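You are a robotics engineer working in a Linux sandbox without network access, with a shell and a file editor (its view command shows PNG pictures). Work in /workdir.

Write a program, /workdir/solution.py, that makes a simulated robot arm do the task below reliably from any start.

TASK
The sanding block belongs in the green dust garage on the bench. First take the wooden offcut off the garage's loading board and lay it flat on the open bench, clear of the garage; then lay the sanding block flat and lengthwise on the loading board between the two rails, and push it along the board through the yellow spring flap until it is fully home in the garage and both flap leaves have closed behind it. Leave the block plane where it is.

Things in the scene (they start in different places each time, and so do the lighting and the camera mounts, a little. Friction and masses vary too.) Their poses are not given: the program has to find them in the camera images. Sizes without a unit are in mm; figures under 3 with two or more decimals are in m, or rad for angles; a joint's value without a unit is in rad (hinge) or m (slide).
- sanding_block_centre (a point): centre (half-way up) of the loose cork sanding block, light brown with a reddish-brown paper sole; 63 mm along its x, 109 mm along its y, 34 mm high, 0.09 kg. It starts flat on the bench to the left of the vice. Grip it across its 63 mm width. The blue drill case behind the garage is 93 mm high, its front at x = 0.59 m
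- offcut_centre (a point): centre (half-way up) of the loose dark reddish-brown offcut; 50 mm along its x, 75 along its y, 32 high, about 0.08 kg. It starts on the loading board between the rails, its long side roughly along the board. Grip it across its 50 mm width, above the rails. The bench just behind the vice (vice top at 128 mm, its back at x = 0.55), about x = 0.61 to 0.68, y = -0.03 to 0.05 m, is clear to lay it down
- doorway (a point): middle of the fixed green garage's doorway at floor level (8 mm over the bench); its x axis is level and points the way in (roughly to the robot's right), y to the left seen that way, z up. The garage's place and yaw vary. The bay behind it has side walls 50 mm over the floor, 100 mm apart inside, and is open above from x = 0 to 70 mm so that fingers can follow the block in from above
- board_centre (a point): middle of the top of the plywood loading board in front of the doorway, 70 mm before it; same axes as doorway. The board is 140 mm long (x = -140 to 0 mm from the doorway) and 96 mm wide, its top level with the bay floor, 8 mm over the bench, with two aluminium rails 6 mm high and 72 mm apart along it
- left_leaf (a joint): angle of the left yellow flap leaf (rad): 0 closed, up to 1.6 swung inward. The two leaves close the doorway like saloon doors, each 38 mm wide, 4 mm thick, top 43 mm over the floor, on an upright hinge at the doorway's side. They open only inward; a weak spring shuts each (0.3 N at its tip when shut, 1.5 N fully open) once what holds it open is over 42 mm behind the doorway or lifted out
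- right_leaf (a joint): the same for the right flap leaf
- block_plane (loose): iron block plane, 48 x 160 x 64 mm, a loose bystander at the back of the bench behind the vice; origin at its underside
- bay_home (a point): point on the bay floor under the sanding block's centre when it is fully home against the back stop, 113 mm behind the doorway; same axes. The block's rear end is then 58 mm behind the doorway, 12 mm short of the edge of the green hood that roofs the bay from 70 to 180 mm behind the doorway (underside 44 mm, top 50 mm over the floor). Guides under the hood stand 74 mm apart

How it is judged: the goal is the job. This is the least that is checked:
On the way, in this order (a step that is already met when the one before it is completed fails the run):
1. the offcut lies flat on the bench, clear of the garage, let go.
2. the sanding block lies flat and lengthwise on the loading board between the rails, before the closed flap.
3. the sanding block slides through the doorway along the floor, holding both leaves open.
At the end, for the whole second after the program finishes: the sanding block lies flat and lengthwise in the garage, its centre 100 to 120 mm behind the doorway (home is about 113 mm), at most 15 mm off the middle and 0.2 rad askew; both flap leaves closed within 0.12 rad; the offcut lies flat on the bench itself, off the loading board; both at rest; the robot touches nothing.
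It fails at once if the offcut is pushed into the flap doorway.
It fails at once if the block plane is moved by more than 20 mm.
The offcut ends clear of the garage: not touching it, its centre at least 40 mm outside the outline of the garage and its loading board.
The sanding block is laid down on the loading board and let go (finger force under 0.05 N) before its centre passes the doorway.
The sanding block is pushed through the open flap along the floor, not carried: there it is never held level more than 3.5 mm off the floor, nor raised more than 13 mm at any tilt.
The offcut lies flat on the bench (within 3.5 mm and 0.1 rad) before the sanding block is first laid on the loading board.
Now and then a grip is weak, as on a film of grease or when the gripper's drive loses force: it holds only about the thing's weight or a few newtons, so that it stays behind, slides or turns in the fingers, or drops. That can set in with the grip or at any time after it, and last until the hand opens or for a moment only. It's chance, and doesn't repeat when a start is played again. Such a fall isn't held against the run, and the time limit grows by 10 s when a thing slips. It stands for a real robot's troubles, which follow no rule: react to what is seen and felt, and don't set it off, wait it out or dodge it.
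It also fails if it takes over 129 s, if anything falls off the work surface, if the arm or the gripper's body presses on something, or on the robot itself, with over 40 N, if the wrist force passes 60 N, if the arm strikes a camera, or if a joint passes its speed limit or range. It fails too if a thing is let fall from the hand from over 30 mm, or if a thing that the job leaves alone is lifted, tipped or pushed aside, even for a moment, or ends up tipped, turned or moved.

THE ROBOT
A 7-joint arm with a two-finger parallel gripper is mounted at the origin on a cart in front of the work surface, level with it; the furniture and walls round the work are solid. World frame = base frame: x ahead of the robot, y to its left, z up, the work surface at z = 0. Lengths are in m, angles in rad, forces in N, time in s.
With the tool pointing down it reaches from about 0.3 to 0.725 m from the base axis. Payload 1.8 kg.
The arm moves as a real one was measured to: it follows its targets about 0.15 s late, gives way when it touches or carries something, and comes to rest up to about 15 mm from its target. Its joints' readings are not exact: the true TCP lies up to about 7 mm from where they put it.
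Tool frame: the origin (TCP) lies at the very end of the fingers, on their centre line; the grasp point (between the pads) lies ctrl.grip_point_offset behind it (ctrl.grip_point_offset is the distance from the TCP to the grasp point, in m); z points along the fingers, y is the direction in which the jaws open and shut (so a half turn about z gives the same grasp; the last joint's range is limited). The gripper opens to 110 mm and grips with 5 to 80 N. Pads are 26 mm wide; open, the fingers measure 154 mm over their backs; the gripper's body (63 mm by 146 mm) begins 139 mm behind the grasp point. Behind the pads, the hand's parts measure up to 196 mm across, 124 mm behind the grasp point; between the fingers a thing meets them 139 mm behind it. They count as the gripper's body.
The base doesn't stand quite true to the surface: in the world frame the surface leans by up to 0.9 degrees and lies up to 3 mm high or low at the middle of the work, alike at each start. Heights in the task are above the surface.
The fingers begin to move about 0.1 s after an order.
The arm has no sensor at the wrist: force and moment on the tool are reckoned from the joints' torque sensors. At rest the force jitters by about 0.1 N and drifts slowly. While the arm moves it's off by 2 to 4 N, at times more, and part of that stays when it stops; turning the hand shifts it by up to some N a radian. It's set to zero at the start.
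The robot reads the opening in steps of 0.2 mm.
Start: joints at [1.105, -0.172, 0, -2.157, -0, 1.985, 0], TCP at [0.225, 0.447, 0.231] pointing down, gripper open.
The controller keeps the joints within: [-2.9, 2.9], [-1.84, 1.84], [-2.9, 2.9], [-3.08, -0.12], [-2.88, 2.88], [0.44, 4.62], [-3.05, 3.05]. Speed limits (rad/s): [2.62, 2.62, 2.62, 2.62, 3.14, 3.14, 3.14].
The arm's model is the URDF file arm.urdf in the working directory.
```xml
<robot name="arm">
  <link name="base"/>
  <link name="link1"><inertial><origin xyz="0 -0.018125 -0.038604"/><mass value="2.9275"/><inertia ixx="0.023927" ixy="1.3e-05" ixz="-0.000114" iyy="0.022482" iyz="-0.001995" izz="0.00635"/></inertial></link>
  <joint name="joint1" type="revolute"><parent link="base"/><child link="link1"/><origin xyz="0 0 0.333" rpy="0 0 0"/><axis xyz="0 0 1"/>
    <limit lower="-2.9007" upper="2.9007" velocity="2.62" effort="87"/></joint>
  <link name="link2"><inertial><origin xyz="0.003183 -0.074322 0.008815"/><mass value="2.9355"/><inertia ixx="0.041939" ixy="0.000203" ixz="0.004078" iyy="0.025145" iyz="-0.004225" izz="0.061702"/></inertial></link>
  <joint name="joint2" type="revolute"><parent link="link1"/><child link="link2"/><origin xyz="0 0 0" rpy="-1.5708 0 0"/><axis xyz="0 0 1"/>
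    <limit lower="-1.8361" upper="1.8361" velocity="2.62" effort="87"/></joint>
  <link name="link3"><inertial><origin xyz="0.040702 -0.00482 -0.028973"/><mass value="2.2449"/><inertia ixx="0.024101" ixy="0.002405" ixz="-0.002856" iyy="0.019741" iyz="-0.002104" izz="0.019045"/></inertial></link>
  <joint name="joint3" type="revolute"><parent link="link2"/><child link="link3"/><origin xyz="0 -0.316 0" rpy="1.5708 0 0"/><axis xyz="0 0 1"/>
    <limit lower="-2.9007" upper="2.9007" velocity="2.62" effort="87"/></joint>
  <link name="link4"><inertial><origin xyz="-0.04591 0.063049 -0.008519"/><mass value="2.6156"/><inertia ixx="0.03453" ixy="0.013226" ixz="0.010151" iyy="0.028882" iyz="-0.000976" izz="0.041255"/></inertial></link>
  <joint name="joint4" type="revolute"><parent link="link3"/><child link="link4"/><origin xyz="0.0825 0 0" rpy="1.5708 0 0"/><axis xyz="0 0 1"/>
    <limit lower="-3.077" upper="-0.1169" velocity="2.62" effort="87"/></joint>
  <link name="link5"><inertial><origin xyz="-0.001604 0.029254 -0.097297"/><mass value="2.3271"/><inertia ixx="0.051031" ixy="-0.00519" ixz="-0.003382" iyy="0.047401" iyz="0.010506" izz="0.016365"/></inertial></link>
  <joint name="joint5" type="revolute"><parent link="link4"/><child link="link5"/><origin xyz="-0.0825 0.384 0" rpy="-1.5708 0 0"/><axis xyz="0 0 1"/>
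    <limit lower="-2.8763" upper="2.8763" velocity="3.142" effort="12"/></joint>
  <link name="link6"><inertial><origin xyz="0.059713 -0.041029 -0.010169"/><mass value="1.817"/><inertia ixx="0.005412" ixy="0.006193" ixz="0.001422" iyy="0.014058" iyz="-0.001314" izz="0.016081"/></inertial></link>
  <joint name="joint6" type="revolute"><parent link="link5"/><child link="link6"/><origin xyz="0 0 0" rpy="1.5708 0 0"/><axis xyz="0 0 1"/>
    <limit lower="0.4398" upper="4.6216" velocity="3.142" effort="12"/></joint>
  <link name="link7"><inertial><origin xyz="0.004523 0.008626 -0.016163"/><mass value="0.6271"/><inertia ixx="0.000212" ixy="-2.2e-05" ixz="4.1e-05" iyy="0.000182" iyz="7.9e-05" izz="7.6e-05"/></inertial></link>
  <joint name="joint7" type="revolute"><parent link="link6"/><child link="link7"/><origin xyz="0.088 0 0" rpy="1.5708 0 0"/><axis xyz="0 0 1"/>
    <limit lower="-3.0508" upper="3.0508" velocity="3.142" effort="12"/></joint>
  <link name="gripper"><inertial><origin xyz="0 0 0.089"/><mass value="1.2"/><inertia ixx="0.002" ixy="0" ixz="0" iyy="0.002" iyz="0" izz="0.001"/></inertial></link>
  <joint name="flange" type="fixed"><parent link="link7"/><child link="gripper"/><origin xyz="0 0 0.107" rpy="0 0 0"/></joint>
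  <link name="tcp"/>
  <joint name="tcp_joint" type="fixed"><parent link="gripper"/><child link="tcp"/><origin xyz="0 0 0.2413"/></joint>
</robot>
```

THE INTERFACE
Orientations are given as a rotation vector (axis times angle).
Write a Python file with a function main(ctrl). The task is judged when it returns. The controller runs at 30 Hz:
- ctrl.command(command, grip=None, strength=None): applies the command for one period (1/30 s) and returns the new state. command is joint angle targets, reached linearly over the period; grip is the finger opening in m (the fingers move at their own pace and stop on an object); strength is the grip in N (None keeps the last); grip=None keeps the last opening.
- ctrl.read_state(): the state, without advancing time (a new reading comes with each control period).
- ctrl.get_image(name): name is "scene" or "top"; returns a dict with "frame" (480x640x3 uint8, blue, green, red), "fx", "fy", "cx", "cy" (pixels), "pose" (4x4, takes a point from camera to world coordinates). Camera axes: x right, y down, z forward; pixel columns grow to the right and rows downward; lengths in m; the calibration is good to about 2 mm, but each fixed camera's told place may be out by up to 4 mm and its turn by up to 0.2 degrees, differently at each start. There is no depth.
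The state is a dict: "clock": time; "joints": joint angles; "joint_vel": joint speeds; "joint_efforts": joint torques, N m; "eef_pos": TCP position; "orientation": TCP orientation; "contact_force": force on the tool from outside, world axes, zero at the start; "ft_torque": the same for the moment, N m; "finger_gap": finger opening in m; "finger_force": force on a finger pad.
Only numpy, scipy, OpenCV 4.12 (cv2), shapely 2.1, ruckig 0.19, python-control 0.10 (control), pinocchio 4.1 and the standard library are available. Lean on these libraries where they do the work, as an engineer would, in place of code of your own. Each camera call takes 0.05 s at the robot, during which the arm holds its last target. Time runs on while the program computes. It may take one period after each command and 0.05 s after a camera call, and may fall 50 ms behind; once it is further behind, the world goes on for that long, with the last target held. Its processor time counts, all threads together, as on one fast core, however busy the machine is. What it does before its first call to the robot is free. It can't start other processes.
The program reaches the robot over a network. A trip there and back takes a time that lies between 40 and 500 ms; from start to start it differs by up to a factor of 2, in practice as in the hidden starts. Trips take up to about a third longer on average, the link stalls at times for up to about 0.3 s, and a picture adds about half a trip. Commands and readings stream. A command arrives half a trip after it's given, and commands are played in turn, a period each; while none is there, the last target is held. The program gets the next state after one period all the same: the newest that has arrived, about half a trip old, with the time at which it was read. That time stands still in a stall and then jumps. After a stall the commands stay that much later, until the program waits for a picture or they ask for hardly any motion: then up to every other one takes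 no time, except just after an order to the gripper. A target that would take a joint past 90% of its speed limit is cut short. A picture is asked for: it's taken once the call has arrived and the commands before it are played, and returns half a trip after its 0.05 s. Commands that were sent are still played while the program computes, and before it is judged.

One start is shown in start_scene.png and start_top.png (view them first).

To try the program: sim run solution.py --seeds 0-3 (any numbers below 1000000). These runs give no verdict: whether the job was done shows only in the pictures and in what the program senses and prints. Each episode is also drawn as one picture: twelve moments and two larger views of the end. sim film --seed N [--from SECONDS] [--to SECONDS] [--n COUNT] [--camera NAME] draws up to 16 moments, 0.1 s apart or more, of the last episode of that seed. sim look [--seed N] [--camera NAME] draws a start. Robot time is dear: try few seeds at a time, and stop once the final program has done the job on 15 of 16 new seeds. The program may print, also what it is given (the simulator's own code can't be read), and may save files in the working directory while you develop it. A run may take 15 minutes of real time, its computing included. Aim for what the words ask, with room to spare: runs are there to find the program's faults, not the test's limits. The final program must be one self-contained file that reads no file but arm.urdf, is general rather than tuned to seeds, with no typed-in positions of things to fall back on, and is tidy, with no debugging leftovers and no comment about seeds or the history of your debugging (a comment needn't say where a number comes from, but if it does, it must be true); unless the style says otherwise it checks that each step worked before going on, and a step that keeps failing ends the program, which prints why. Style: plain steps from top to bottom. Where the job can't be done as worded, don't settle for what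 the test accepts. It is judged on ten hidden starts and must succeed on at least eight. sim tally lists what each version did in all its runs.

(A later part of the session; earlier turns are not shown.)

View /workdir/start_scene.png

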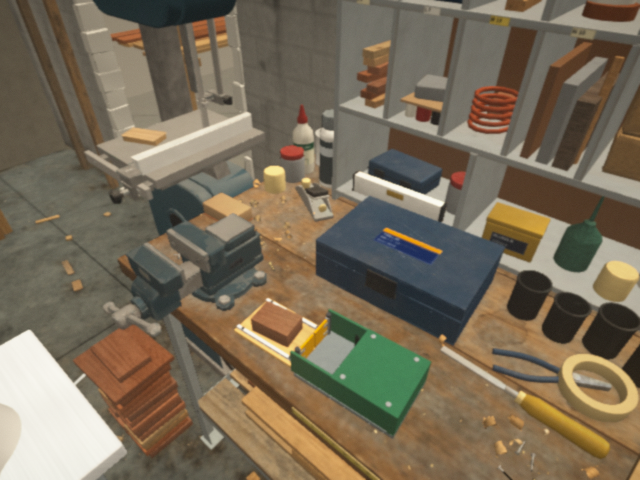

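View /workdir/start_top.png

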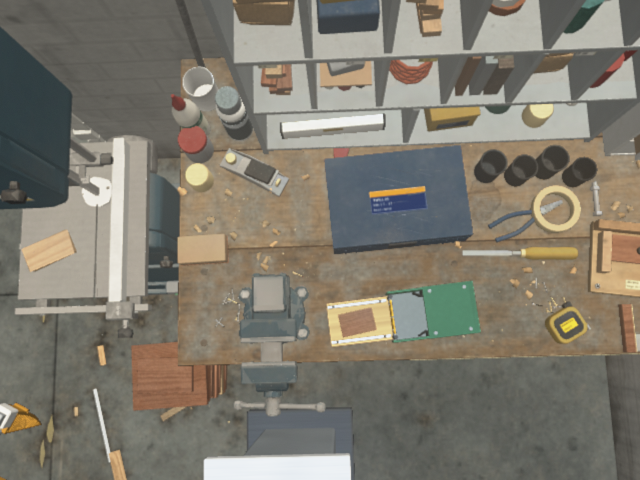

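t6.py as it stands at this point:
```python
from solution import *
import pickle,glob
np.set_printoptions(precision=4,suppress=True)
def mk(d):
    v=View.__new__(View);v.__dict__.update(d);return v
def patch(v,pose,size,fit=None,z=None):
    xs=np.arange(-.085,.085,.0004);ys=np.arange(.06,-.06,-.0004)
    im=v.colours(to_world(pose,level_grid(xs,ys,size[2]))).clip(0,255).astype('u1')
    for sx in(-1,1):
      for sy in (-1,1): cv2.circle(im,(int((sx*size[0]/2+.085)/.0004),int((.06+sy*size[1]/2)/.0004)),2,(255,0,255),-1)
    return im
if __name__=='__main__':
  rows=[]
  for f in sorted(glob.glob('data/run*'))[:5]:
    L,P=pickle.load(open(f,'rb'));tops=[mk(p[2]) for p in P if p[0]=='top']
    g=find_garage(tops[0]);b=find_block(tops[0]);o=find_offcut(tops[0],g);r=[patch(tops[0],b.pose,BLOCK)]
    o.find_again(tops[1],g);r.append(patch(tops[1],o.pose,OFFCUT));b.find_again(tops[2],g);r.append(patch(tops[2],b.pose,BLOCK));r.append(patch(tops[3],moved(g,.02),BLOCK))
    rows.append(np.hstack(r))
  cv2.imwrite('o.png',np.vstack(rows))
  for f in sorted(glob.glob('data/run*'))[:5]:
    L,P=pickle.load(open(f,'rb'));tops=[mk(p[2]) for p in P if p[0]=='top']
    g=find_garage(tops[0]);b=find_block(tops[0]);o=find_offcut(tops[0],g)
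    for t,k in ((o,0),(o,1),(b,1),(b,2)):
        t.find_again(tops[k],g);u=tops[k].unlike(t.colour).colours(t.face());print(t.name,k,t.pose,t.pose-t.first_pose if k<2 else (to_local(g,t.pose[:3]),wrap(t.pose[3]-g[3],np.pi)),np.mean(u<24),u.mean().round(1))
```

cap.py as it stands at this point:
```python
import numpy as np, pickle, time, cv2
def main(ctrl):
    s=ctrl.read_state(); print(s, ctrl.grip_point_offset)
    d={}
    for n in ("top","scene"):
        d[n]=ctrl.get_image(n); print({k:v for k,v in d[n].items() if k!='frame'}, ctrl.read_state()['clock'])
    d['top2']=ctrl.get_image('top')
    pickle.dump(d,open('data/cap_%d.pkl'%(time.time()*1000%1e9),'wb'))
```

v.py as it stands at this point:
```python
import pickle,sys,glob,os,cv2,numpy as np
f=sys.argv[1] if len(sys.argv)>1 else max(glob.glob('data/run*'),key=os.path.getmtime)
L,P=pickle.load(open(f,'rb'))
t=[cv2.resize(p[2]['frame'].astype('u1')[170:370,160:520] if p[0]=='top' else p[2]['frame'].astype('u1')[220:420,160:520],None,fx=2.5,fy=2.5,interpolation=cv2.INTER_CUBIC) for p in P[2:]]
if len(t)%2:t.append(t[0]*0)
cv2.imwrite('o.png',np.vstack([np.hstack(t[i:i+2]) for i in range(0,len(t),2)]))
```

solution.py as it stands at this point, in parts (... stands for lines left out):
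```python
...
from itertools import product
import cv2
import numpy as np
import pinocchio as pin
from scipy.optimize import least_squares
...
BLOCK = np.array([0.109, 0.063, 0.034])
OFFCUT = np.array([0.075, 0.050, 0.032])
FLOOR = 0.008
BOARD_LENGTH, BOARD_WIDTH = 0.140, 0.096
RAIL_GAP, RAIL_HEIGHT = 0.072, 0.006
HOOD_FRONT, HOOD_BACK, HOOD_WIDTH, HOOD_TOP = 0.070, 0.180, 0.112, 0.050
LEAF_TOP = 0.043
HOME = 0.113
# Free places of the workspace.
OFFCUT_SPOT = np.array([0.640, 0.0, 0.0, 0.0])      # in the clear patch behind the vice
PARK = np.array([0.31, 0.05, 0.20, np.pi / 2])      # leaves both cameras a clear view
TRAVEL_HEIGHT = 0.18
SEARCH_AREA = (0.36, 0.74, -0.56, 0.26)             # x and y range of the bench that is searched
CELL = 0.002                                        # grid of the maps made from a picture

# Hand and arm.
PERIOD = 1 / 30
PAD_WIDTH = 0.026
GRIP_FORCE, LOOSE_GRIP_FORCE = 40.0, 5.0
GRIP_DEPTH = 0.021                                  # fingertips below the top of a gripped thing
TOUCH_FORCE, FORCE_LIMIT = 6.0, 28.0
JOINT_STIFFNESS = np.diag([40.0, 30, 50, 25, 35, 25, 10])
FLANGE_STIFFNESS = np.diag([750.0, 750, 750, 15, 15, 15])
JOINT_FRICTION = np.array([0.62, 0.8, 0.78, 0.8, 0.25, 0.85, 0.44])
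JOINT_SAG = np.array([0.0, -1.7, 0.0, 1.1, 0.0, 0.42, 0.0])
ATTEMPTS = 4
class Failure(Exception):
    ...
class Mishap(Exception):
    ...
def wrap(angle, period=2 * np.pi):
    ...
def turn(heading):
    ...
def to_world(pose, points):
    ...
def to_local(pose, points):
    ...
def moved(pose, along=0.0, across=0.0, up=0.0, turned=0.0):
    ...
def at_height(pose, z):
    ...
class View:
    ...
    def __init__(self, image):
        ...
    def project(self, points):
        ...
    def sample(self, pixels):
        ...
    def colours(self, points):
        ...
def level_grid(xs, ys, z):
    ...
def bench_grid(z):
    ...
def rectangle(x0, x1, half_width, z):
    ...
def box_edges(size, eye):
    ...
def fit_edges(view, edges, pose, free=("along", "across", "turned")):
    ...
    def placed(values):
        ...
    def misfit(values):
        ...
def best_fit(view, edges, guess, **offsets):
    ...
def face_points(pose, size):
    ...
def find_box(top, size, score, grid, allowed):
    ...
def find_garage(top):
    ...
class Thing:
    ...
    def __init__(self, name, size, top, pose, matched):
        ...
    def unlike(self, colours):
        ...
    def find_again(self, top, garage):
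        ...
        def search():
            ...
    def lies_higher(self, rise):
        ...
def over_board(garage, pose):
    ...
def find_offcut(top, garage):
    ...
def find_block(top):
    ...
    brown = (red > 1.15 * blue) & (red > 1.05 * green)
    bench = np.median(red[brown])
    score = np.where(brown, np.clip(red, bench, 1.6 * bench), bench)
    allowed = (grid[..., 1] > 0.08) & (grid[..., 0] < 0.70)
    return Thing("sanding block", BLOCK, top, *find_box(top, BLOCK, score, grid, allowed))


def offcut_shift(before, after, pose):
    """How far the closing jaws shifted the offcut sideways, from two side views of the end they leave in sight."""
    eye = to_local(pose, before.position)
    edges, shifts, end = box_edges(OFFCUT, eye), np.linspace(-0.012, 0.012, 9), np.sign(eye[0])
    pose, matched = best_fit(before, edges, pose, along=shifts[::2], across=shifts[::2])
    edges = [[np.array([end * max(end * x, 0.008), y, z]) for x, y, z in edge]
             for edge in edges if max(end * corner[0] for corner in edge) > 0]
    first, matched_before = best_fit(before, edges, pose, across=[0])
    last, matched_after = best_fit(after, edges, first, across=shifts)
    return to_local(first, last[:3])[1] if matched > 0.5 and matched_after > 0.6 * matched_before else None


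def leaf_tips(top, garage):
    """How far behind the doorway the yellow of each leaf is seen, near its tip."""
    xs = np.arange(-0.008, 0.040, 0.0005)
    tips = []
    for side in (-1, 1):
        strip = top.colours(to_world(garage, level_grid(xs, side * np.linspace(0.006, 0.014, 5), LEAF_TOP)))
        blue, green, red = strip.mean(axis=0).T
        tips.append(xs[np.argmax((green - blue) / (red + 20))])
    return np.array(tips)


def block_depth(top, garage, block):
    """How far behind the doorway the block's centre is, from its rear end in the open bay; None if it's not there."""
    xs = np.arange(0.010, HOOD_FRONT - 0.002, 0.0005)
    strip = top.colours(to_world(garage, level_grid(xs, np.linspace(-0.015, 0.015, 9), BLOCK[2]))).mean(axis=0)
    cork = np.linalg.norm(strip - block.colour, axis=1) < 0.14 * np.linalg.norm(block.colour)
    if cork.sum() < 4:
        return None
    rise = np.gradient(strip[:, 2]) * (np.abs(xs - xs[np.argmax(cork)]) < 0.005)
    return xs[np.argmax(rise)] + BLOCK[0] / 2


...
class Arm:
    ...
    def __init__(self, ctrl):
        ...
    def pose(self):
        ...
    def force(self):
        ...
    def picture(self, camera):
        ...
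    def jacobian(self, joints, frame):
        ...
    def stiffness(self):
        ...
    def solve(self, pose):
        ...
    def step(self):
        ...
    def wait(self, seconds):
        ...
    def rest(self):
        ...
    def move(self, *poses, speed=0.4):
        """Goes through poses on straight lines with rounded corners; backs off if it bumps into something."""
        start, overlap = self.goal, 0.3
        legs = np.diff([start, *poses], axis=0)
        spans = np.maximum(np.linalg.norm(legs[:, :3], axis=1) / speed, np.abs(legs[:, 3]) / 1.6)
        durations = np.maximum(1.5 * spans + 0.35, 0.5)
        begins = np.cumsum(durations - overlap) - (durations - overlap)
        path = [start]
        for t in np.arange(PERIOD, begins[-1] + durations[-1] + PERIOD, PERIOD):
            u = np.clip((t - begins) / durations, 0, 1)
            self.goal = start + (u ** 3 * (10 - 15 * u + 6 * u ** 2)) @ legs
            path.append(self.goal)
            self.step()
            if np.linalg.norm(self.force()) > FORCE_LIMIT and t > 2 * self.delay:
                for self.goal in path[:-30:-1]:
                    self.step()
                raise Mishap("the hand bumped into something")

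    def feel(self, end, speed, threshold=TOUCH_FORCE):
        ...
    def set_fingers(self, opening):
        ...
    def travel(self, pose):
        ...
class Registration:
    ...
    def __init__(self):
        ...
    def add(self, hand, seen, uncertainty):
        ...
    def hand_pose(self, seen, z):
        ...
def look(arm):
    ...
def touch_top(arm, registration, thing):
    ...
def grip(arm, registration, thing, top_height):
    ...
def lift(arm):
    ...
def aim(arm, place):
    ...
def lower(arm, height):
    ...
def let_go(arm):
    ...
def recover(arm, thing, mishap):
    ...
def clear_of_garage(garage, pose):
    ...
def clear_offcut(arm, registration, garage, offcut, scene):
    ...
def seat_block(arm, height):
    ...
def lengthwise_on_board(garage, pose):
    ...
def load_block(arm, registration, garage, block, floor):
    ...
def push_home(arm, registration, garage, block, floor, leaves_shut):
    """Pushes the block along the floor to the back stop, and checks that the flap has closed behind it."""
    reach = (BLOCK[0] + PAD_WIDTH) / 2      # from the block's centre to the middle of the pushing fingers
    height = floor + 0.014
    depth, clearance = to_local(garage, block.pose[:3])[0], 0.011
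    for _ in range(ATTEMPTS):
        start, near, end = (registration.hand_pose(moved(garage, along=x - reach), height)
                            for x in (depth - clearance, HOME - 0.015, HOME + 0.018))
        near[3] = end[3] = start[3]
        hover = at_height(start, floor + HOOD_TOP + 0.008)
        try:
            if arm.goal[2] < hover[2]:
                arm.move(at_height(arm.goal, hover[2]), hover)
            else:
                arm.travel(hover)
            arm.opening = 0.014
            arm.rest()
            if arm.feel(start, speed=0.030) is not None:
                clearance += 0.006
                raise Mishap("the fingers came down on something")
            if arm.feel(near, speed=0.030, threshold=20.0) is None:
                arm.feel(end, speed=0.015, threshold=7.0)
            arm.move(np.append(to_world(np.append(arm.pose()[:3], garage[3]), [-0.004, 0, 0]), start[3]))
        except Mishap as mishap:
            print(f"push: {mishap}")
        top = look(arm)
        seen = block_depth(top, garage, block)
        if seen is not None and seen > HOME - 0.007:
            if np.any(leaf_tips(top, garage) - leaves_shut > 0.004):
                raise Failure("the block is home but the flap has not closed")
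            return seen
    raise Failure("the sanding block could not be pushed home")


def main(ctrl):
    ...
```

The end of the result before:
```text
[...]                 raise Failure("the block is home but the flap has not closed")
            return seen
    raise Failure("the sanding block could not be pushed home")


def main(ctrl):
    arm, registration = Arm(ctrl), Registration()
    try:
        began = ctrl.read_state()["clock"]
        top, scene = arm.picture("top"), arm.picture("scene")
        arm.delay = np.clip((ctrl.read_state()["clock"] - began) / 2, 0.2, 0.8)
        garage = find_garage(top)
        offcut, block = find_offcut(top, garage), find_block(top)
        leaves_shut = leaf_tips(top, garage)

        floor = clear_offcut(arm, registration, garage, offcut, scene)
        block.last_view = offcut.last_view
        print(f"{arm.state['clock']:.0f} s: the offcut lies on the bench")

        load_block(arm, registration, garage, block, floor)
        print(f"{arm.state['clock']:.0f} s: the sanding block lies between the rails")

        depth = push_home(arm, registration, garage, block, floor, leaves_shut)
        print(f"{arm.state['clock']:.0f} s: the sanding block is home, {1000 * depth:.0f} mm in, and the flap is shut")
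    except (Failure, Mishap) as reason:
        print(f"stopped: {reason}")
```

```bash
cd /workdir; python3 - <<'E'
s=open('solution.py').read()
def rep(a,b):
    global s
    assert s.count(a)==1,a
    s=s.replace(a,b)
def between(a,b,new):
    global s
    i=s.index(a);j=s.index(b,i);s=s[:i]+new+s[j:]
between("def leaf_tips(","def block_depth(",'''def leaf_colours(top, garage):
    """The colour seen where each leaf's tip is when it is shut."""
    tips = [level_grid([-0.002, -0.001, 0], side * np.linspace(0.006, 0.014, 5), LEAF_TOP) for side in (-1, 1)]
    return np.array([top.colours(to_world(garage, tip)).mean(axis=(0, 1)) for tip in tips])


''')
rep("np.any(leaf_tips(top, garage) - leaves_shut > 0.004)","np.linalg.norm(leaf_colours(top, garage) - leaves_shut, axis=1).max() > 40")
rep("leaf_tips(top, garage)","leaf_colours(top, garage)")
rep('''                for self.goal in path[:-30:-1]:
''','''                for earlier in path[:-30:-1]:
                    self.goal = earlier
''')
rep("# Hand and arm.\n","# Hand and arm. Stiffness, friction and sag (N m) model how the arm falls short of its targets.\n")
open('solution.py','w').write(s)
E
sed -i '/leaf_tips/d' dbg_tail.py
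python3 - <<'E'
import sys;sys.path.insert(0,'/workdir')
from t6 import *
for f in sorted(glob.glob('data/run*')):
    L,P=pickle.load(open(f,'rb'));tops=[mk(p[2]) for p in P if p[0]=='top'];g=find_garage(tops[0]);a=leaf_colours(tops[0],g)
    print(*[np.linalg.norm(leaf_colours(tops[-1],moved(g,along=d))-a,axis=1).round() for d in (0,-.0036,.015)])
E
sim run solution.py --seeds 100-105
```

```text
[3. 4.] [92. 82.] [138. 131.]
[3. 3.] [138. 138.] [133. 128.]
[3. 3.] [48. 87.] [132. 137.]
[2. 3.] [ 86. 102.] [123. 126.]
[3. 4.] [76. 87.] [121. 130.]
[4. 4.] [108. 100.] [113. 115.]
[3. 3.] [ 88. 106.] [115. 124.]
[2. 1.] [106. 106.] [145. 144.]
[5. 5.] [102. 117.] [115. 120.]
[2. 2.] [125. 108.] [139. 125.]
[3. 3.] [106. 107.] [145. 144.]
[4. 3.] [102. 116.] [115. 120.]
[2. 2.] [125. 108.] [140. 125.]
seed 100: ran (81.38 s, 1.14 s of it while the program computed)
  peaks (forces smoothed over 0.04 s; joint_speed as a share of its limit): {'wrist_N': 13.43, 'joint_speed': 0.66}
  printed:
    23 s: the offcut lies on the bench
    33 s: sanding block: it slipped out of the fingers
    63 s: the sanding block lies between the rails
    79 s: the sanding block is home, 115 mm in, and the flap is shut
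seed 101: ran (72.8 s, 0.92 s of it while the program computed)
  peaks (forces smoothed over 0.04 s; joint_speed as a share of its limit): {'wrist_N': 14.08, 'joint_speed': 0.64}
  printed:
    24 s: the offcut lies on the bench
    54 s: the sanding block lies between the rails
    71 s: the sanding block is home, 115 mm in, and the flap is shut
seed 102: ran (102.66 s, 1.83 s of it while the program computed)
  peaks (forces smoothed over 0.04 s; joint_speed as a share of its limit): {'wrist_N': 17.02, 'joint_speed': 0.65}
  printed:
    13 s: offcut: it slipped out of the fingers
    31 s: offcut: the grip went weak, so it was put back
    56 s: the offcut lies on the bench
    84 s: the sanding block lies between the rails
    101 s: the sanding block is home, 115 mm in, and the flap is shut
seed 103: ran (69.25 s, 0.88 s of it while the program computed)
  peaks (forces smoothed over 0.04 s; joint_speed as a share of its limit): {'wrist_N': 15.18, 'joint_speed': 0.68}
  printed:
    23 s: the offcut lies on the bench
    51 s: the sanding block lies between the rails
    67 s: the sanding block is home, 114 mm in, and the flap is shut
seed 104: ran (86.88 s, 1.43 s of it while the program computed)
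  peaks (forces smoothed over 0.04 s; joint_speed as a share of its limit): {'wrist_N': 20.79, 'joint_speed': 0.64}
  printed:
    24 s: the offcut lies on the bench
    33 s: sanding block: a finger came down on something
    44 s: sanding block: a finger came down on something
    59 s: sanding block: a finger came down on something
    73 s: sanding block: a finger came down on something
    stopped: the sanding block could not be laid between the rails
seed 105: ran (74.51 s, 1.17 s of it while the program computed)
  peaks (forces smoothed over 0.04 s; joint_speed as a share of its limit): {'wrist_N': 21.57, 'joint_speed': 0.62}
  printed:
    25 s: the offcut lies on the bench
    55 s: the sanding block lies between the rails
    72 s: the sanding block is home, 115 mm in, and the flap is shut
seed 100 drawn, picture: /workdir/pics/film_22_100.png
seed 101 drawn, picture: /workdir/pics/film_22_101.png
seed 102 drawn, picture: /workdir/pics/film_22_102.png
seed 103 drawn, picture: /workdir/pics/film_22_103.png
seed 104 drawn, picture: /workdir/pics/film_22_104.png
seed 105 drawn, picture: /workdir/pics/film_22_105.png
6 run
```

View /workdir/pics/film_22_104.png

```bash
cd /workdir; sim look --seed 104 --camera top; sim film --seed 104 --from 28 --to 34 --n 6; sim film --seed 104 --from 28 --to 34 --n 6 --camera top; ls -t pics | head -4
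```

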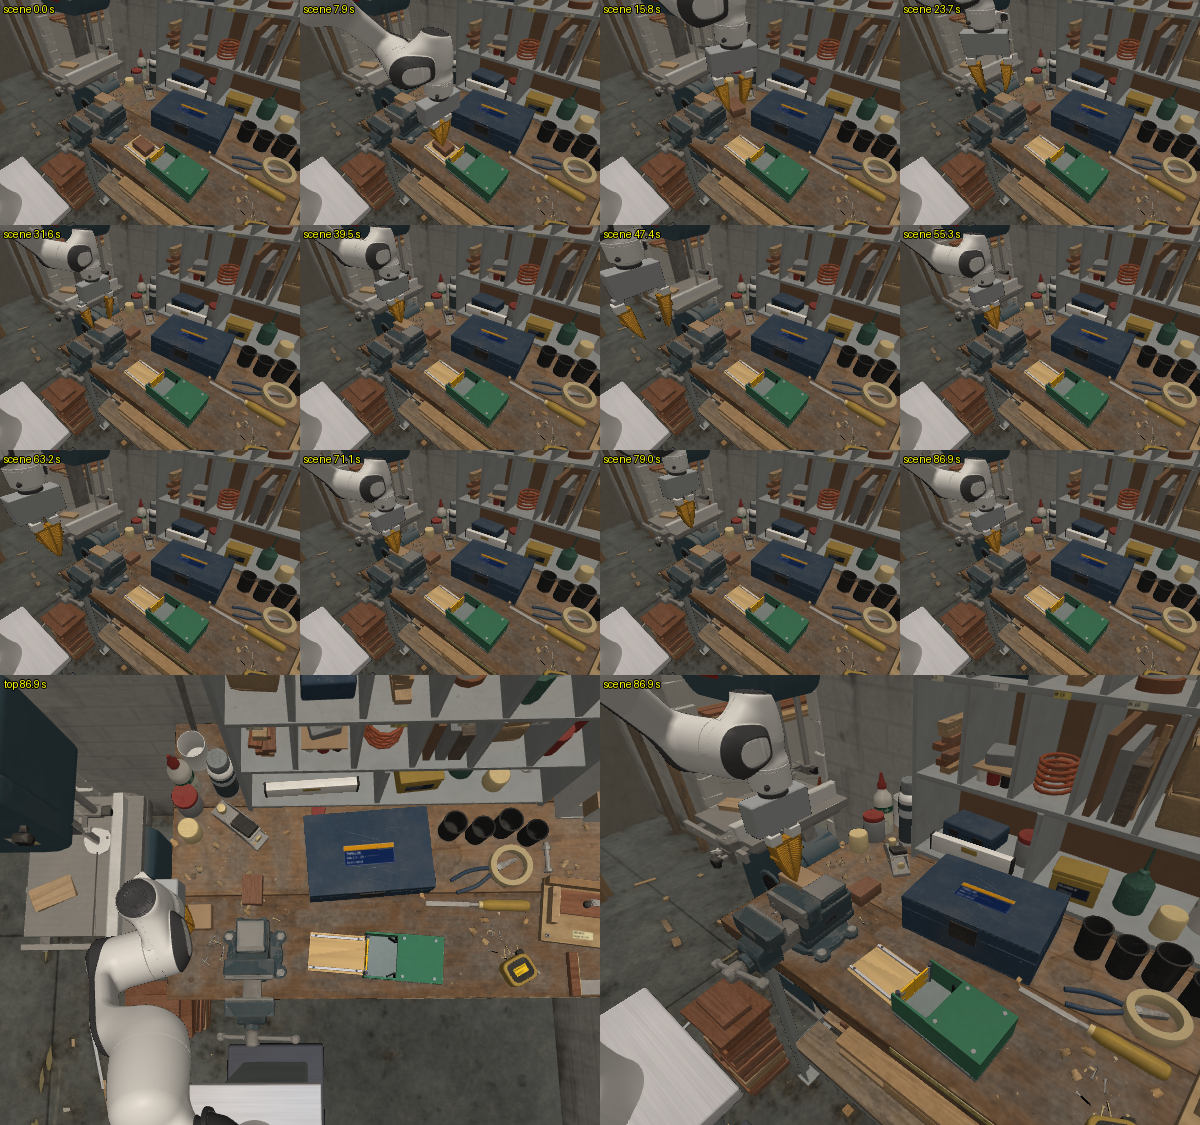

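```text
picture: /workdir/pics/look_18.png
picture: /workdir/pics/part_2_104.png
picture: /workdir/pics/part_3_104.png
part_3_104.png
part_2_104.png
look_18.png
film_22_105.png
```

```bash
cd /workdir; rm data/cap*; sim run cap.py --seeds 104 >/dev/null; cat > t10.py <<'E'
from t6 import *
d=pickle.load(open(glob.glob('data/cap*')[0],'rb'));top=View(d['top'])
b=find_block(top);print(b.pose,b.colour)
grid = bench_grid(BLOCK[2]);c=top.colours(grid)
blue, green, red = cv2.split(c)
brown = (red > 1.15 * blue) & (red > 1.05 * green);bench = np.median(red[brown]);print(bench)
score = np.where(brown, np.clip(red, bench, 1.6 * bench), bench)
print(find_box(top,BLOCK,score,grid,(grid[..., 1] > 0.08) & (grid[..., 0] < 0.70)))
a=np.hstack([c[280:],cv2.merge([score[280:]]*3)]).clip(0,255).astype('u1')
a=cv2.resize(a,None,fx=3,fy=3);p=patch(top,b.pose,BLOCK)
cv2.imwrite('o.png',np.vstack([a,np.pad(p,((0,0),(0,a.shape[1]-p.shape[1]),(0,0)))]))
E
python3 t10.py
```

View /workdir/o.png

```text
[0.5786 0.1574 0.     1.5941] [134.002  171.1494 202.7388]
145.73874
(array([0.5786, 0.1574, 0.    , 1.5941]), np.float64(0.7402597402597403))
```

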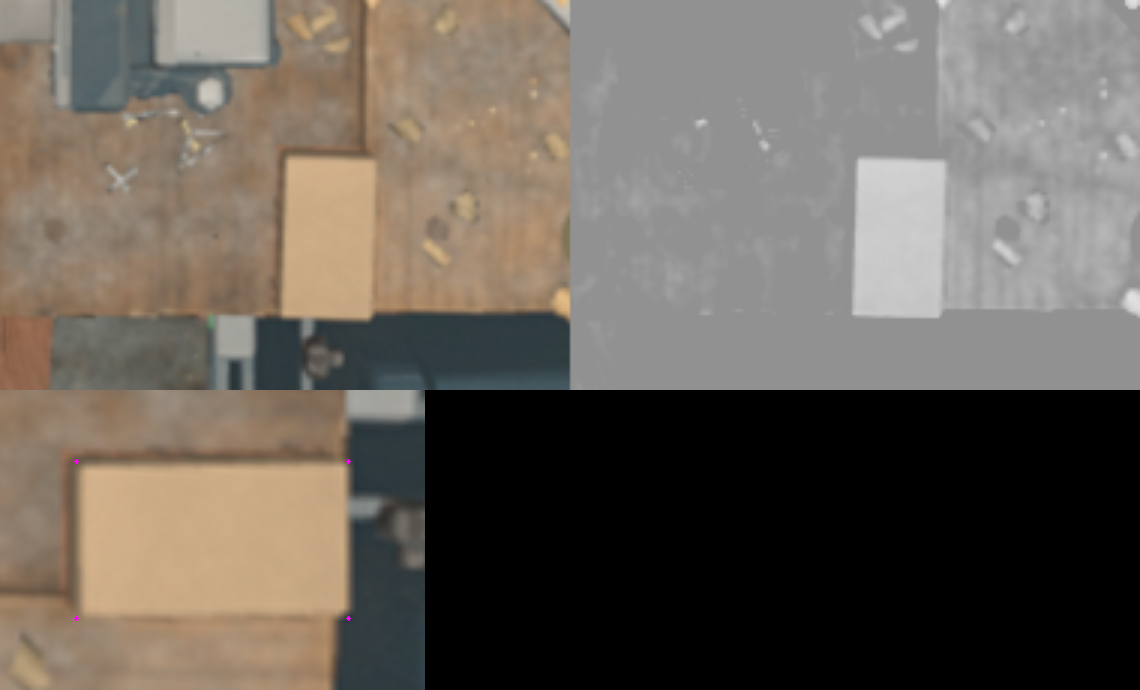

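```bash
cd /workdir; (cat solution.py dbg_tail.py; echo "
def load_block(*a): raise Failure('end of test')") > dbg.py; sim run dbg.py --seeds 104; python3 v.py; python3 - <<'E'
import pickle,cv2,numpy as np,glob,os
L,P=pickle.load(open(max(glob.glob('data/run*'),key=os.path.getmtime),'rb'))
cv2.imwrite('o.png',np.hstack([cv2.resize(p[2]['frame'].astype('u1')[270:380,250:370],None,fx=6,fy=6,interpolation=cv2.INTER_CUBIC) for p in P[1:3]]))
E
```

View /workdir/o.png

```text
seed 104: ran (26.31 s, 0.92 s of it while the program computed)
  peaks (forces smoothed over 0.04 s; joint_speed as a share of its limit): {'wrist_N': 15.33, 'joint_speed': 0.64}
  printed:
    0.0-0.0 best_fit (array([ 459. , -199.7,    8. , 1451.8]), 1.0)
    0.0-0.0 best_fit (array([ 578.6,  157.4,    0. , 1594.1]), 0.74)
    5.6-7.8 feel (([ 459. , -199.7,   18. , 1451.8]), ([-0.8, -0.8, 26.2, -1.2]), ([-0.8, -0.8, 25.7, -1.2]), ([-4.4,  0.2, 14.1]))
    9.3-11.2 feel (([ 459. , -199.7,   23.2, 1451.8]), None, ([-0.7, -1.1, -0.7, -1.2]), ([ 0.1,  1.3, -0.5]))
    11.2-11.9 set_fingers (47.9, 40.0, 0.47)
    11.9-11.9 best_fit (array([ 465.5, -198.1,    8. , 1451.8]), 0.9)
    11.9-11.9 best_fit (array([ 464.8, -198. ,    8. , 1451.8]), 0.8)
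    11.9-11.9 best_fit (array([ 465.5, -198.1,    8. , 1451.8]), 0.48)
    17.8-20.7 feel (([640. ,   0. ,  -1.3,   0. ]), ([ 1.6,  1. , 14. ,  3. ]), ([ 1.6,  1.1, 13.5,  2.5]), ([-3.3,  0.3, 13.9]))
    17.8-20.7 lower -16.7
    20.7-21.5 set_fingers (72.0, 0.0, 0.47)
    24.1-24.1 best_fit (array([632.3,   3.9,   0. , -40.2]), 0.86)
    24.1-24.1 add (array([ 9.5, -2.9, 12.6, 42.7]), array([ 0. , -2.6]))
    24 s: the offcut lies on the bench
    stopped: end of test
    data/run_220314175.pkl
seed 104 drawn, picture: /workdir/pics/film_24_104.png
1 run
```

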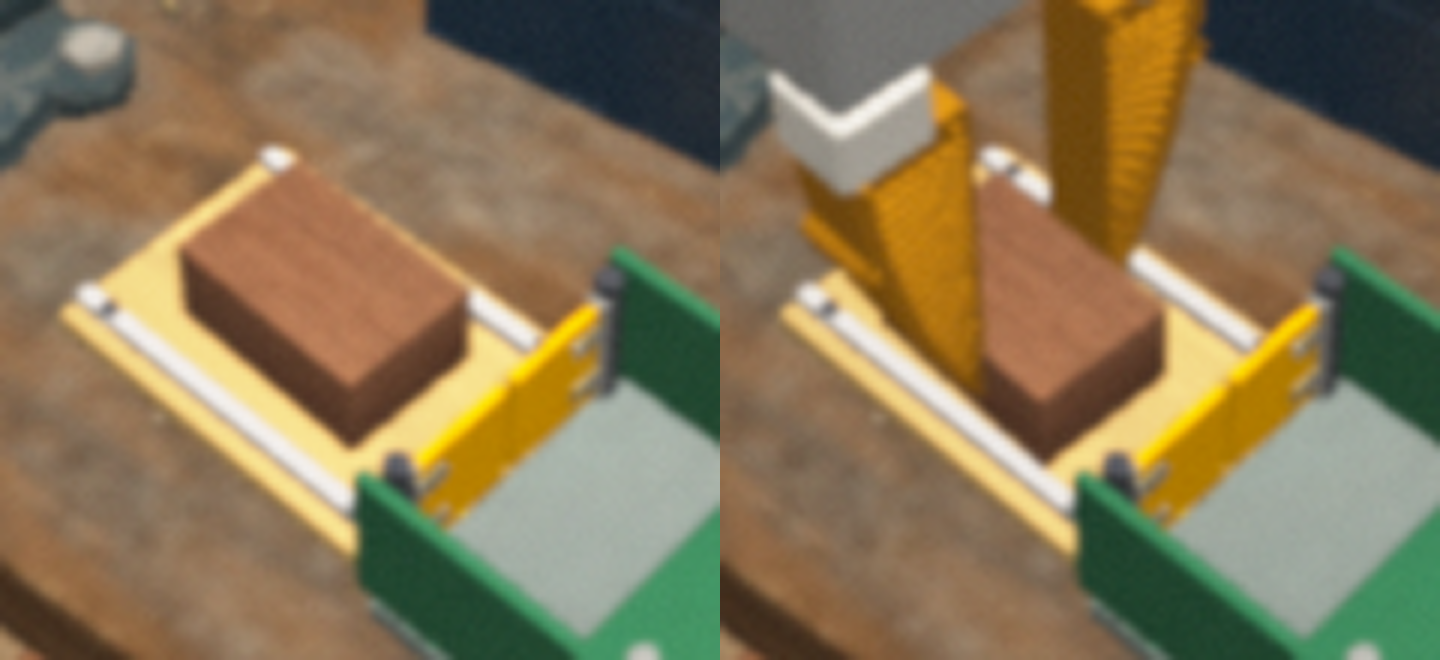

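```bash
cd /workdir; cp solution.py old.py; python3 - <<'E'
s=open('solution.py').read()
def between(a,b,new):
    global s
    i=s.index(a);j=s.index(b,i);s=s[:i]+new+s[j:]
between("def offcut_shift(","def leaf_colours(",'''def offcut_shift(before, after, pose):
    """How far the closing jaws shifted the offcut sideways, or None if that can't be told.

    Compares two side views of the three faces round the corner that the fingers leave in sight."""
    eye, starts = to_local(pose, before.position), np.linspace(-0.012, 0.012, 5)
    pose, matched = best_fit(before, box_edges(OFFCUT, eye), pose, along=starts, across=starts)
    corner = OFFCUT * [0.5, 0.5, 1]
    xs, ys, zs = (corner[i] - np.arange(0.002, span, 0.001) for i, span in enumerate((0.020, 0.048, 0.014)))
    faces = [*product(xs, ys, corner[2:]), *product(xs, corner[1:2], zs), *product(corner[:1], ys, zs)]
    points = to_world(pose, np.array(faces) * [*np.sign(eye[:2]), 1])[None]
    shifts = np.array(list(product(np.linspace(-0.003, 0.003, 7), np.linspace(-0.018, 0.018, 145), [0])))
    change = after.colours(points + (shifts @ turn(pose[3]).T)[:, None]) - before.colours(points)
    mismatch = np.minimum(np.linalg.norm(change, axis=2), 50).mean(axis=1)
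    return shifts[np.argmin(mismatch), 1] if matched > 0.5 and mismatch.min() < 20 else None


''')
open('solution.py','w').write(s)
open('sol_p.py','w').write(s.replace("    return shifts[np.argmin","    m=mismatch.reshape(7,-1).min(0);k=m.argmin();print(round(matched,2),m.min().round(1),'next',m[np.abs(np.arange(145)-k)>11].min().round(1),shifts[np.argmin(mismatch),0],end=' ')\n    return shifts[np.argmin"))
E
python3 - <<'E'
import sys;sys.path.insert(0,'/workdir')
from t6 import *
import old,sol_p,time
for f in sorted(glob.glob('data/run*')):
    L,P=pickle.load(open(f,'rb'));top,s0,s1=[mk(p[2]) for p in P[:3]];g=find_garage(top);o=find_offcut(top,g)
    t=time.process_time();a=sol_p.offcut_shift(s0,s1,o.pose);t=time.process_time()-t;b=old.offcut_shift(s0,s1,o.pose)
    print(f[-13:],round(a*1e3,1),b and round(b*1e3,1),round(t,2))
E
```

```text
0.84 9.9 next 13.3 0.0 218274193.pkl 6.0 5.7 2.71
0.79 7.5 next 10.8 0.001 218556455.pkl 3.5 2.8 2.71
0.8 4.4 next 9.3 0.0 218562423.pkl 1.8 1.3 3.6
0.9 6.5 next 10.1 0.001 218563045.pkl 6.5 6.7 2.78
0.89 10.9 next 14.7 0.002 218564600.pkl 4.2 4.6 2.54
0.7 12.3 next 15.3 0.001 218851466.pkl 4.0 4.4 2.49
0.82 9.4 next 11.6 0.001 218873348.pkl 4.8 4.2 2.7
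0.88 30.6 next 33.6 0.002 
Traceback (most recent call last):
  File "<stdin>", line 7, in <module>
TypeError: unsupported operand type(s) for *: 'NoneType' and 'float'
```

```bash
cd /workdir; python3 - <<'E'
s=open('solution.py').read()
def between(a,b,new):
    global s
    i=s.index(a);j=s.index(b,i);s=s[:i]+new+s[j:]
s=s.replace("np.arange(0.002, span, 0.001)","np.arange(0.0015, span, 0.0015)")
between("    change = after.colours(points","\n\ndef leaf_colours(",'''    was, now = before.colours(points), after.colours(points + (shifts @ turn(pose[3]).T)[:, None])
    change = now / now.mean(axis=1, keepdims=True) - was / was.mean(axis=1, keepdims=True)
    mismatch = np.minimum(np.abs(change), 0.4).mean(axis=(1, 2))
    return shifts[np.argmin(mismatch), 1] if matched > 0.5 and mismatch.min() < 0.09 else None
''')
open('solution.py','w').write(s)
open('sol_p.py','w').write(s.replace("    return shifts[np.argmin","    m=mismatch.reshape(7,-1).min(0);k=m.argmin();print(round(matched,2),m.min().round(3),'next',m[np.abs(np.arange(145)-k)>11].min().round(3),shifts[np.argmin(mismatch),:2],end=' ')\n    return shifts[np.argmin"))
E
cat > t11.py <<'E'
from t6 import *
import old,sol_p,time
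for f in sorted(glob.glob('data/run*')):
    L,P=pickle.load(open(f,'rb'));top,s0,s1=[mk(p[2]) for p in P[:3]];g=find_garage(top);o=find_offcut(top,g)
    t=time.process_time();a=sol_p.offcut_shift(s0,s1,o.pose);t=time.process_time()-t;b=old.offcut_shift(s0,s1,o.pose)
    print(f[-13:],a and round(a*1e3,1),b and round(b*1e3,1),round(t,2))
E
python3 t11.py
```

```text
0.84 0.022 next 0.059 [0.     0.0063] 218274193.pkl 6.3 5.7 1.98
0.79 0.024 next 0.067 [0.001  0.0038] 218556455.pkl 3.8 2.8 1.35
0.8 0.019 next 0.066 [0.     0.0018] 218562423.pkl 1.8 1.3 1.69
0.9 0.021 next 0.055 [0.001  0.0068] 218563045.pkl 6.8 6.7 1.35
0.89 0.017 next 0.065 [0.001  0.0048] 218564600.pkl 4.8 4.6 1.57
0.7 0.034 next 0.068 [0.     0.0043] 218851466.pkl 4.2 4.4 1.45
0.82 0.023 next 0.049 [0.     0.0053] 218873348.pkl 5.3 4.2 1.57
0.88 0.026 next 0.066 [0.001  0.0048] 219291216.pkl 4.8 5.5 1.66
0.86 0.017 next 0.064 [ 0.     -0.0002] 219338101.pkl -0.2 -0.3 1.8
0.87 0.017 next 0.045 [0.    0.004] 219338534.pkl 4.0 4.2 1.27
0.88 0.026 next 0.065 [0.001  0.0048] 219627052.pkl 4.8 5.4 1.41
0.86 0.017 next 0.063 [ 0.     -0.0002] 219789633.pkl -0.2 -0.4 2.04
0.87 0.018 next 0.042 [0.     0.0038] 219816296.pkl 3.8 4.2 1.73
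0.9 0.022 next 0.059 [0.001 0.009] 220314175.pkl 9.0 None 1.89
```

```bash
cd /workdir; sed -i 's/mismatch.min() < 0.09/mismatch.min() < 0.06/' solution.py; sim run solution.py --seeds 104 | grep -v drawn; sim run solution.py --seeds 200-207 | grep -v drawn
```

```text
seed 104: ran (71.13 s, 0.89 s of it while the program computed)
  peaks (forces smoothed over 0.04 s; joint_speed as a share of its limit): {'wrist_N': 13.81, 'joint_speed': 0.63}
  printed:
    24 s: the offcut lies on the bench
    52 s: the sanding block lies between the rails
    69 s: the sanding block is home, 115 mm in, and the flap is shut
1 run
seed 200: ran (74.71 s, 0.95 s of it while the program computed)
  peaks (forces smoothed over 0.04 s; joint_speed as a share of its limit): {'wrist_N': 24.25, 'joint_speed': 0.64}
  printed:
    25 s: the offcut lies on the bench
    55 s: the sanding block lies between the rails
    72 s: the sanding block is home, 114 mm in, and the flap is shut
seed 201: ran (74.73 s, 0.96 s of it while the program computed)
  peaks (forces smoothed over 0.04 s; joint_speed as a share of its limit): {'wrist_N': 19.09, 'joint_speed': 0.63}
  printed:
    25 s: the offcut lies on the bench
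    56 s: the sanding block lies between the rails
    72 s: the sanding block is home, 115 mm in, and the flap is shut
seed 202: ran (69.32 s, 0.92 s of it while the program computed)
  peaks (forces smoothed over 0.04 s; joint_speed as a share of its limit): {'wrist_N': 15.6, 'joint_speed': 0.65}
  printed:
    23 s: the offcut lies on the bench
    51 s: the sanding block lies between the rails
    67 s: the sanding block is home, 115 mm in, and the flap is shut
seed 203: ran (71.34 s, 1.02 s of it while the program computed)
  peaks (forces smoothed over 0.04 s; joint_speed as a share of its limit): {'wrist_N': 14.05, 'joint_speed': 0.64}
  printed:
    24 s: the offcut lies on the bench
    52 s: the sanding block lies between the rails
    69 s: the sanding block is home, 115 mm in, and the flap is shut
seed 204: ran (74.26 s, 0.97 s of it while the program computed)
  peaks (forces smoothed over 0.04 s; joint_speed as a share of its limit): {'wrist_N': 17.12, 'joint_speed': 0.62}
  printed:
    25 s: the offcut lies on the bench
    55 s: the sanding block lies between the rails
    72 s: the sanding block is home, 114 mm in, and the flap is shut
seed 205: ran (71.01 s, 1.16 s of it while the program computed)
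  peaks (forces smoothed over 0.04 s; joint_speed as a share of its limit): {'wrist_N': 15.55, 'joint_speed': 0.66}
  printed:
    24 s: the offcut lies on the bench
    52 s: the sanding block lies between the rails
    69 s: the sanding block is home, 114 mm in, and the flap is shut
seed 206: ran (68.2 s, 0.9 s of it while the program computed)
  peaks (forces smoothed over 0.04 s; joint_speed as a share of its limit): {'wrist_N': 12.84, 'joint_speed': 0.64}
  printed:
    23 s: the offcut lies on the bench
    50 s: the sanding block lies between the rails
    66 s: the sanding block is home, 115 mm in, and the flap is shut
seed 207: ran (82.94 s, 1.12 s of it while the program computed)
  peaks (forces smoothed over 0.04 s; joint_speed as a share of its limit): {'wrist_N': 14.81, 'joint_speed': 0.66}
  printed:
    23 s: the offcut lies on the bench
    33 s: sanding block: it slipped out of the fingers
    64 s: the sanding block lies between the rails
    81 s: the sanding block is home, 115 mm in, and the flap is shut
8 run
```

```bash
cd /workdir; sim run solution.py --seeds 208-215 | grep -v drawn; sim tally; python3 - <<'E'
import cv2,glob,numpy as np
t=[]
for s in range(200,216):
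    im=cv2.imread(glob.glob(f'pics/film_*_{s}.png')[0])[790:1010,150:470];im=cv2.resize(im,None,fx=1.5,fy=1.5,interpolation=cv2.INTER_CUBIC);cv2.putText(im,str(s),(5,25),0,.8,(0,255,255),2);t.append(im)
cv2.imwrite('o.png',np.vstack([np.hstack(t[i:i+4]) for i in range(0,16,4)]))
E
```

View /workdir/o.png

```text
seed 208: ran (70.98 s, 1.06 s of it while the program computed)
  peaks (forces smoothed over 0.04 s; joint_speed as a share of its limit): {'wrist_N': 14.44, 'joint_speed': 0.63}
  printed:
    24 s: the offcut lies on the bench
    52 s: the sanding block lies between the rails
    69 s: the sanding block is home, 114 mm in, and the flap is shut
seed 209: ran (67.97 s, 0.91 s of it while the program computed)
  peaks (forces smoothed over 0.04 s; joint_speed as a share of its limit): {'wrist_N': 17.38, 'joint_speed': 0.64}
  printed:
    23 s: the offcut lies on the bench
    50 s: the sanding block lies between the rails
    66 s: the sanding block is home, 115 mm in, and the flap is shut
seed 210: ran (71.57 s, 1.04 s of it while the program computed)
  peaks (forces smoothed over 0.04 s; joint_speed as a share of its limit): {'wrist_N': 14.82, 'joint_speed': 0.64}
  printed:
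    24 s: the offcut lies on the bench
    53 s: the sanding block lies between the rails
    70 s: the sanding block is home, 114 mm in, and the flap is shut
seed 211: ran (71.08 s, 0.93 s of it while the program computed)
  peaks (forces smoothed over 0.04 s; joint_speed as a share of its limit): {'wrist_N': 18.82, 'joint_speed': 0.65}
  printed:
    24 s: the offcut lies on the bench
    52 s: the sanding block lies between the rails
    69 s: the sanding block is home, 115 mm in, and the flap is shut
seed 212: ran (68.77 s, 1.12 s of it while the program computed)
  peaks (forces smoothed over 0.04 s; joint_speed as a share of its limit): {'wrist_N': 17.57, 'joint_speed': 0.65}
  printed:
    23 s: the offcut lies on the bench
    50 s: the sanding block lies between the rails
    67 s: the sanding block is home, 115 mm in, and the flap is shut
seed 213: ran (69.4 s, 1.07 s of it while the program computed)
  peaks (forces smoothed over 0.04 s; joint_speed as a share of its limit): {'wrist_N': 13.61, 'joint_speed': 0.63}
  printed:
    23 s: the offcut lies on the bench
    51 s: the sanding block lies between the rails
    67 s: the sanding block is home, 115 mm in, and the flap is shut
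seed 214: ran (68.62 s, 0.89 s of it while the program computed)
  peaks (forces smoothed over 0.04 s; joint_speed as a share of its limit): {'wrist_N': 16.3, 'joint_speed': 0.66}
  printed:
    23 s: the offcut lies on the bench
    50 s: the sanding block lies between the rails
    67 s: the sanding block is home, 115 mm in, and the flap is shut
seed 215: ran (68.83 s, 0.93 s of it while the program computed)
  peaks (forces smoothed over 0.04 s; joint_speed as a share of its limit): {'wrist_N': 14.32, 'joint_speed': 0.67}
  printed:
    23 s: the offcut lies on the bench
    50 s: the sanding block lies between the rails
    67 s: the sanding block is home, 115 mm in, and the flap is shut
8 run
version 1, cap.py: 3 runs, on seeds 0-1,104; peak wrist force 0 N, highest fall 0 mm, largest shift of a thing to be left alone 0 mm
version 2, run1.py: 1 runs, on seeds 0; peak wrist force 18 N, highest fall 0 mm, largest shift of a thing to be left alone 0 mm
version 3, dbg.py: 1 runs, on seeds 1; peak wrist force 12 N, highest fall 0 mm, largest shift of a thing to be left alone 0 mm
version 4, dbg.py: 4 runs, on seeds 2-5; peak wrist force 15 N, highest fall 0 mm, largest shift of a thing to be left alone 0 mm
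version 5, dbg.py: 2 runs, on seeds 6-7; peak wrist force 20 N, highest fall 133 mm, largest shift of a thing to be left alone 0 mm
version 6, dbg.py: 3 runs, on seeds 8-10; peak wrist force 27 N, highest fall 123 mm, largest shift of a thing to be left alone 0 mm
version 7, dbg.py: 1 runs, on seeds 8; peak wrist force 25 N, highest fall 28 mm, largest shift of a thing to be left alone 0 mm
version 8, dbg.py: 2 runs, on seeds 9-10; peak wrist force 22 N, highest fall 111 mm, largest shift of a thing to be left alone 0 mm
version 9, solution.py: 6 runs, on seeds 100-105; peak wrist force 22 N, highest fall 5 mm, largest shift of a thing to be left alone 0 mm
version 10, dbg.py: 1 runs, on seeds 104; peak wrist force 15 N, highest fall 0 mm, largest shift of a thing to be left alone 0 mm
version 11, solution.py as it stands: 17 runs, on seeds 104,200-215; peak wrist force 24 N, highest fall 0 mm, largest shift of a thing to be left alone 0 mm
```

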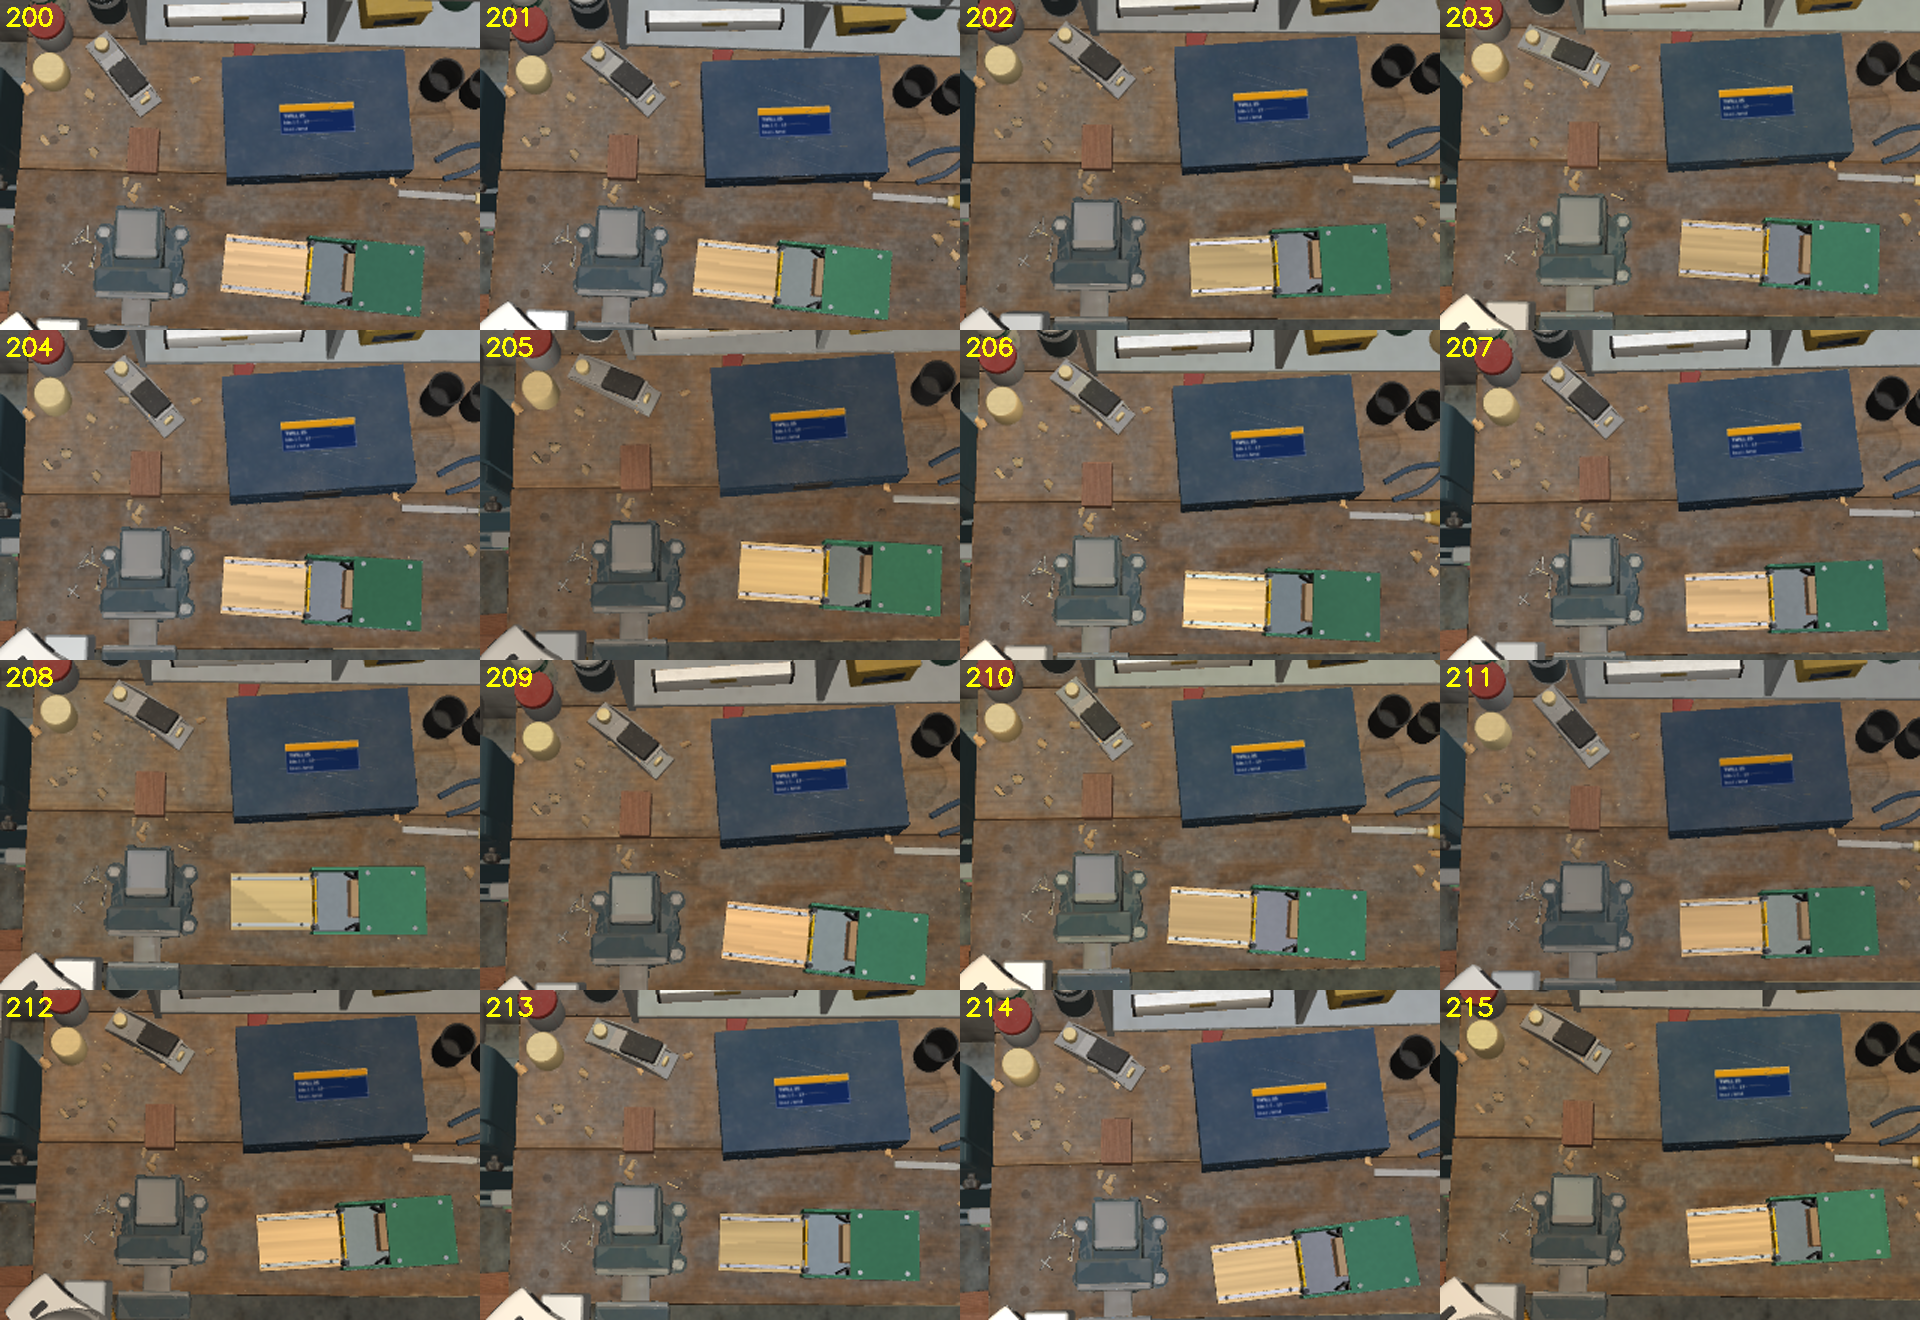

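```bash
cd /workdir; rm -rf data __pycache__ t*.py v.py vis.py old.py sol_p.py run1.py exp1.py cap.py ortho.py dbg*.py drop_tail.py o.png o2.png; ls; grep -n -i -E "seed|debug|pickle|open\(" solution.py; wc -l solution.py; sim tally | tail -1
```

```text
arm.urdf
pics
solution.py
start_scene.png
start_top.png
723 solution.py
version 11, solution.py as it stands: 17 runs, on seeds 104,200-215; peak wrist force 24 N, highest fall 0 mm, largest shift of a thing to be left alone 0 mm
```

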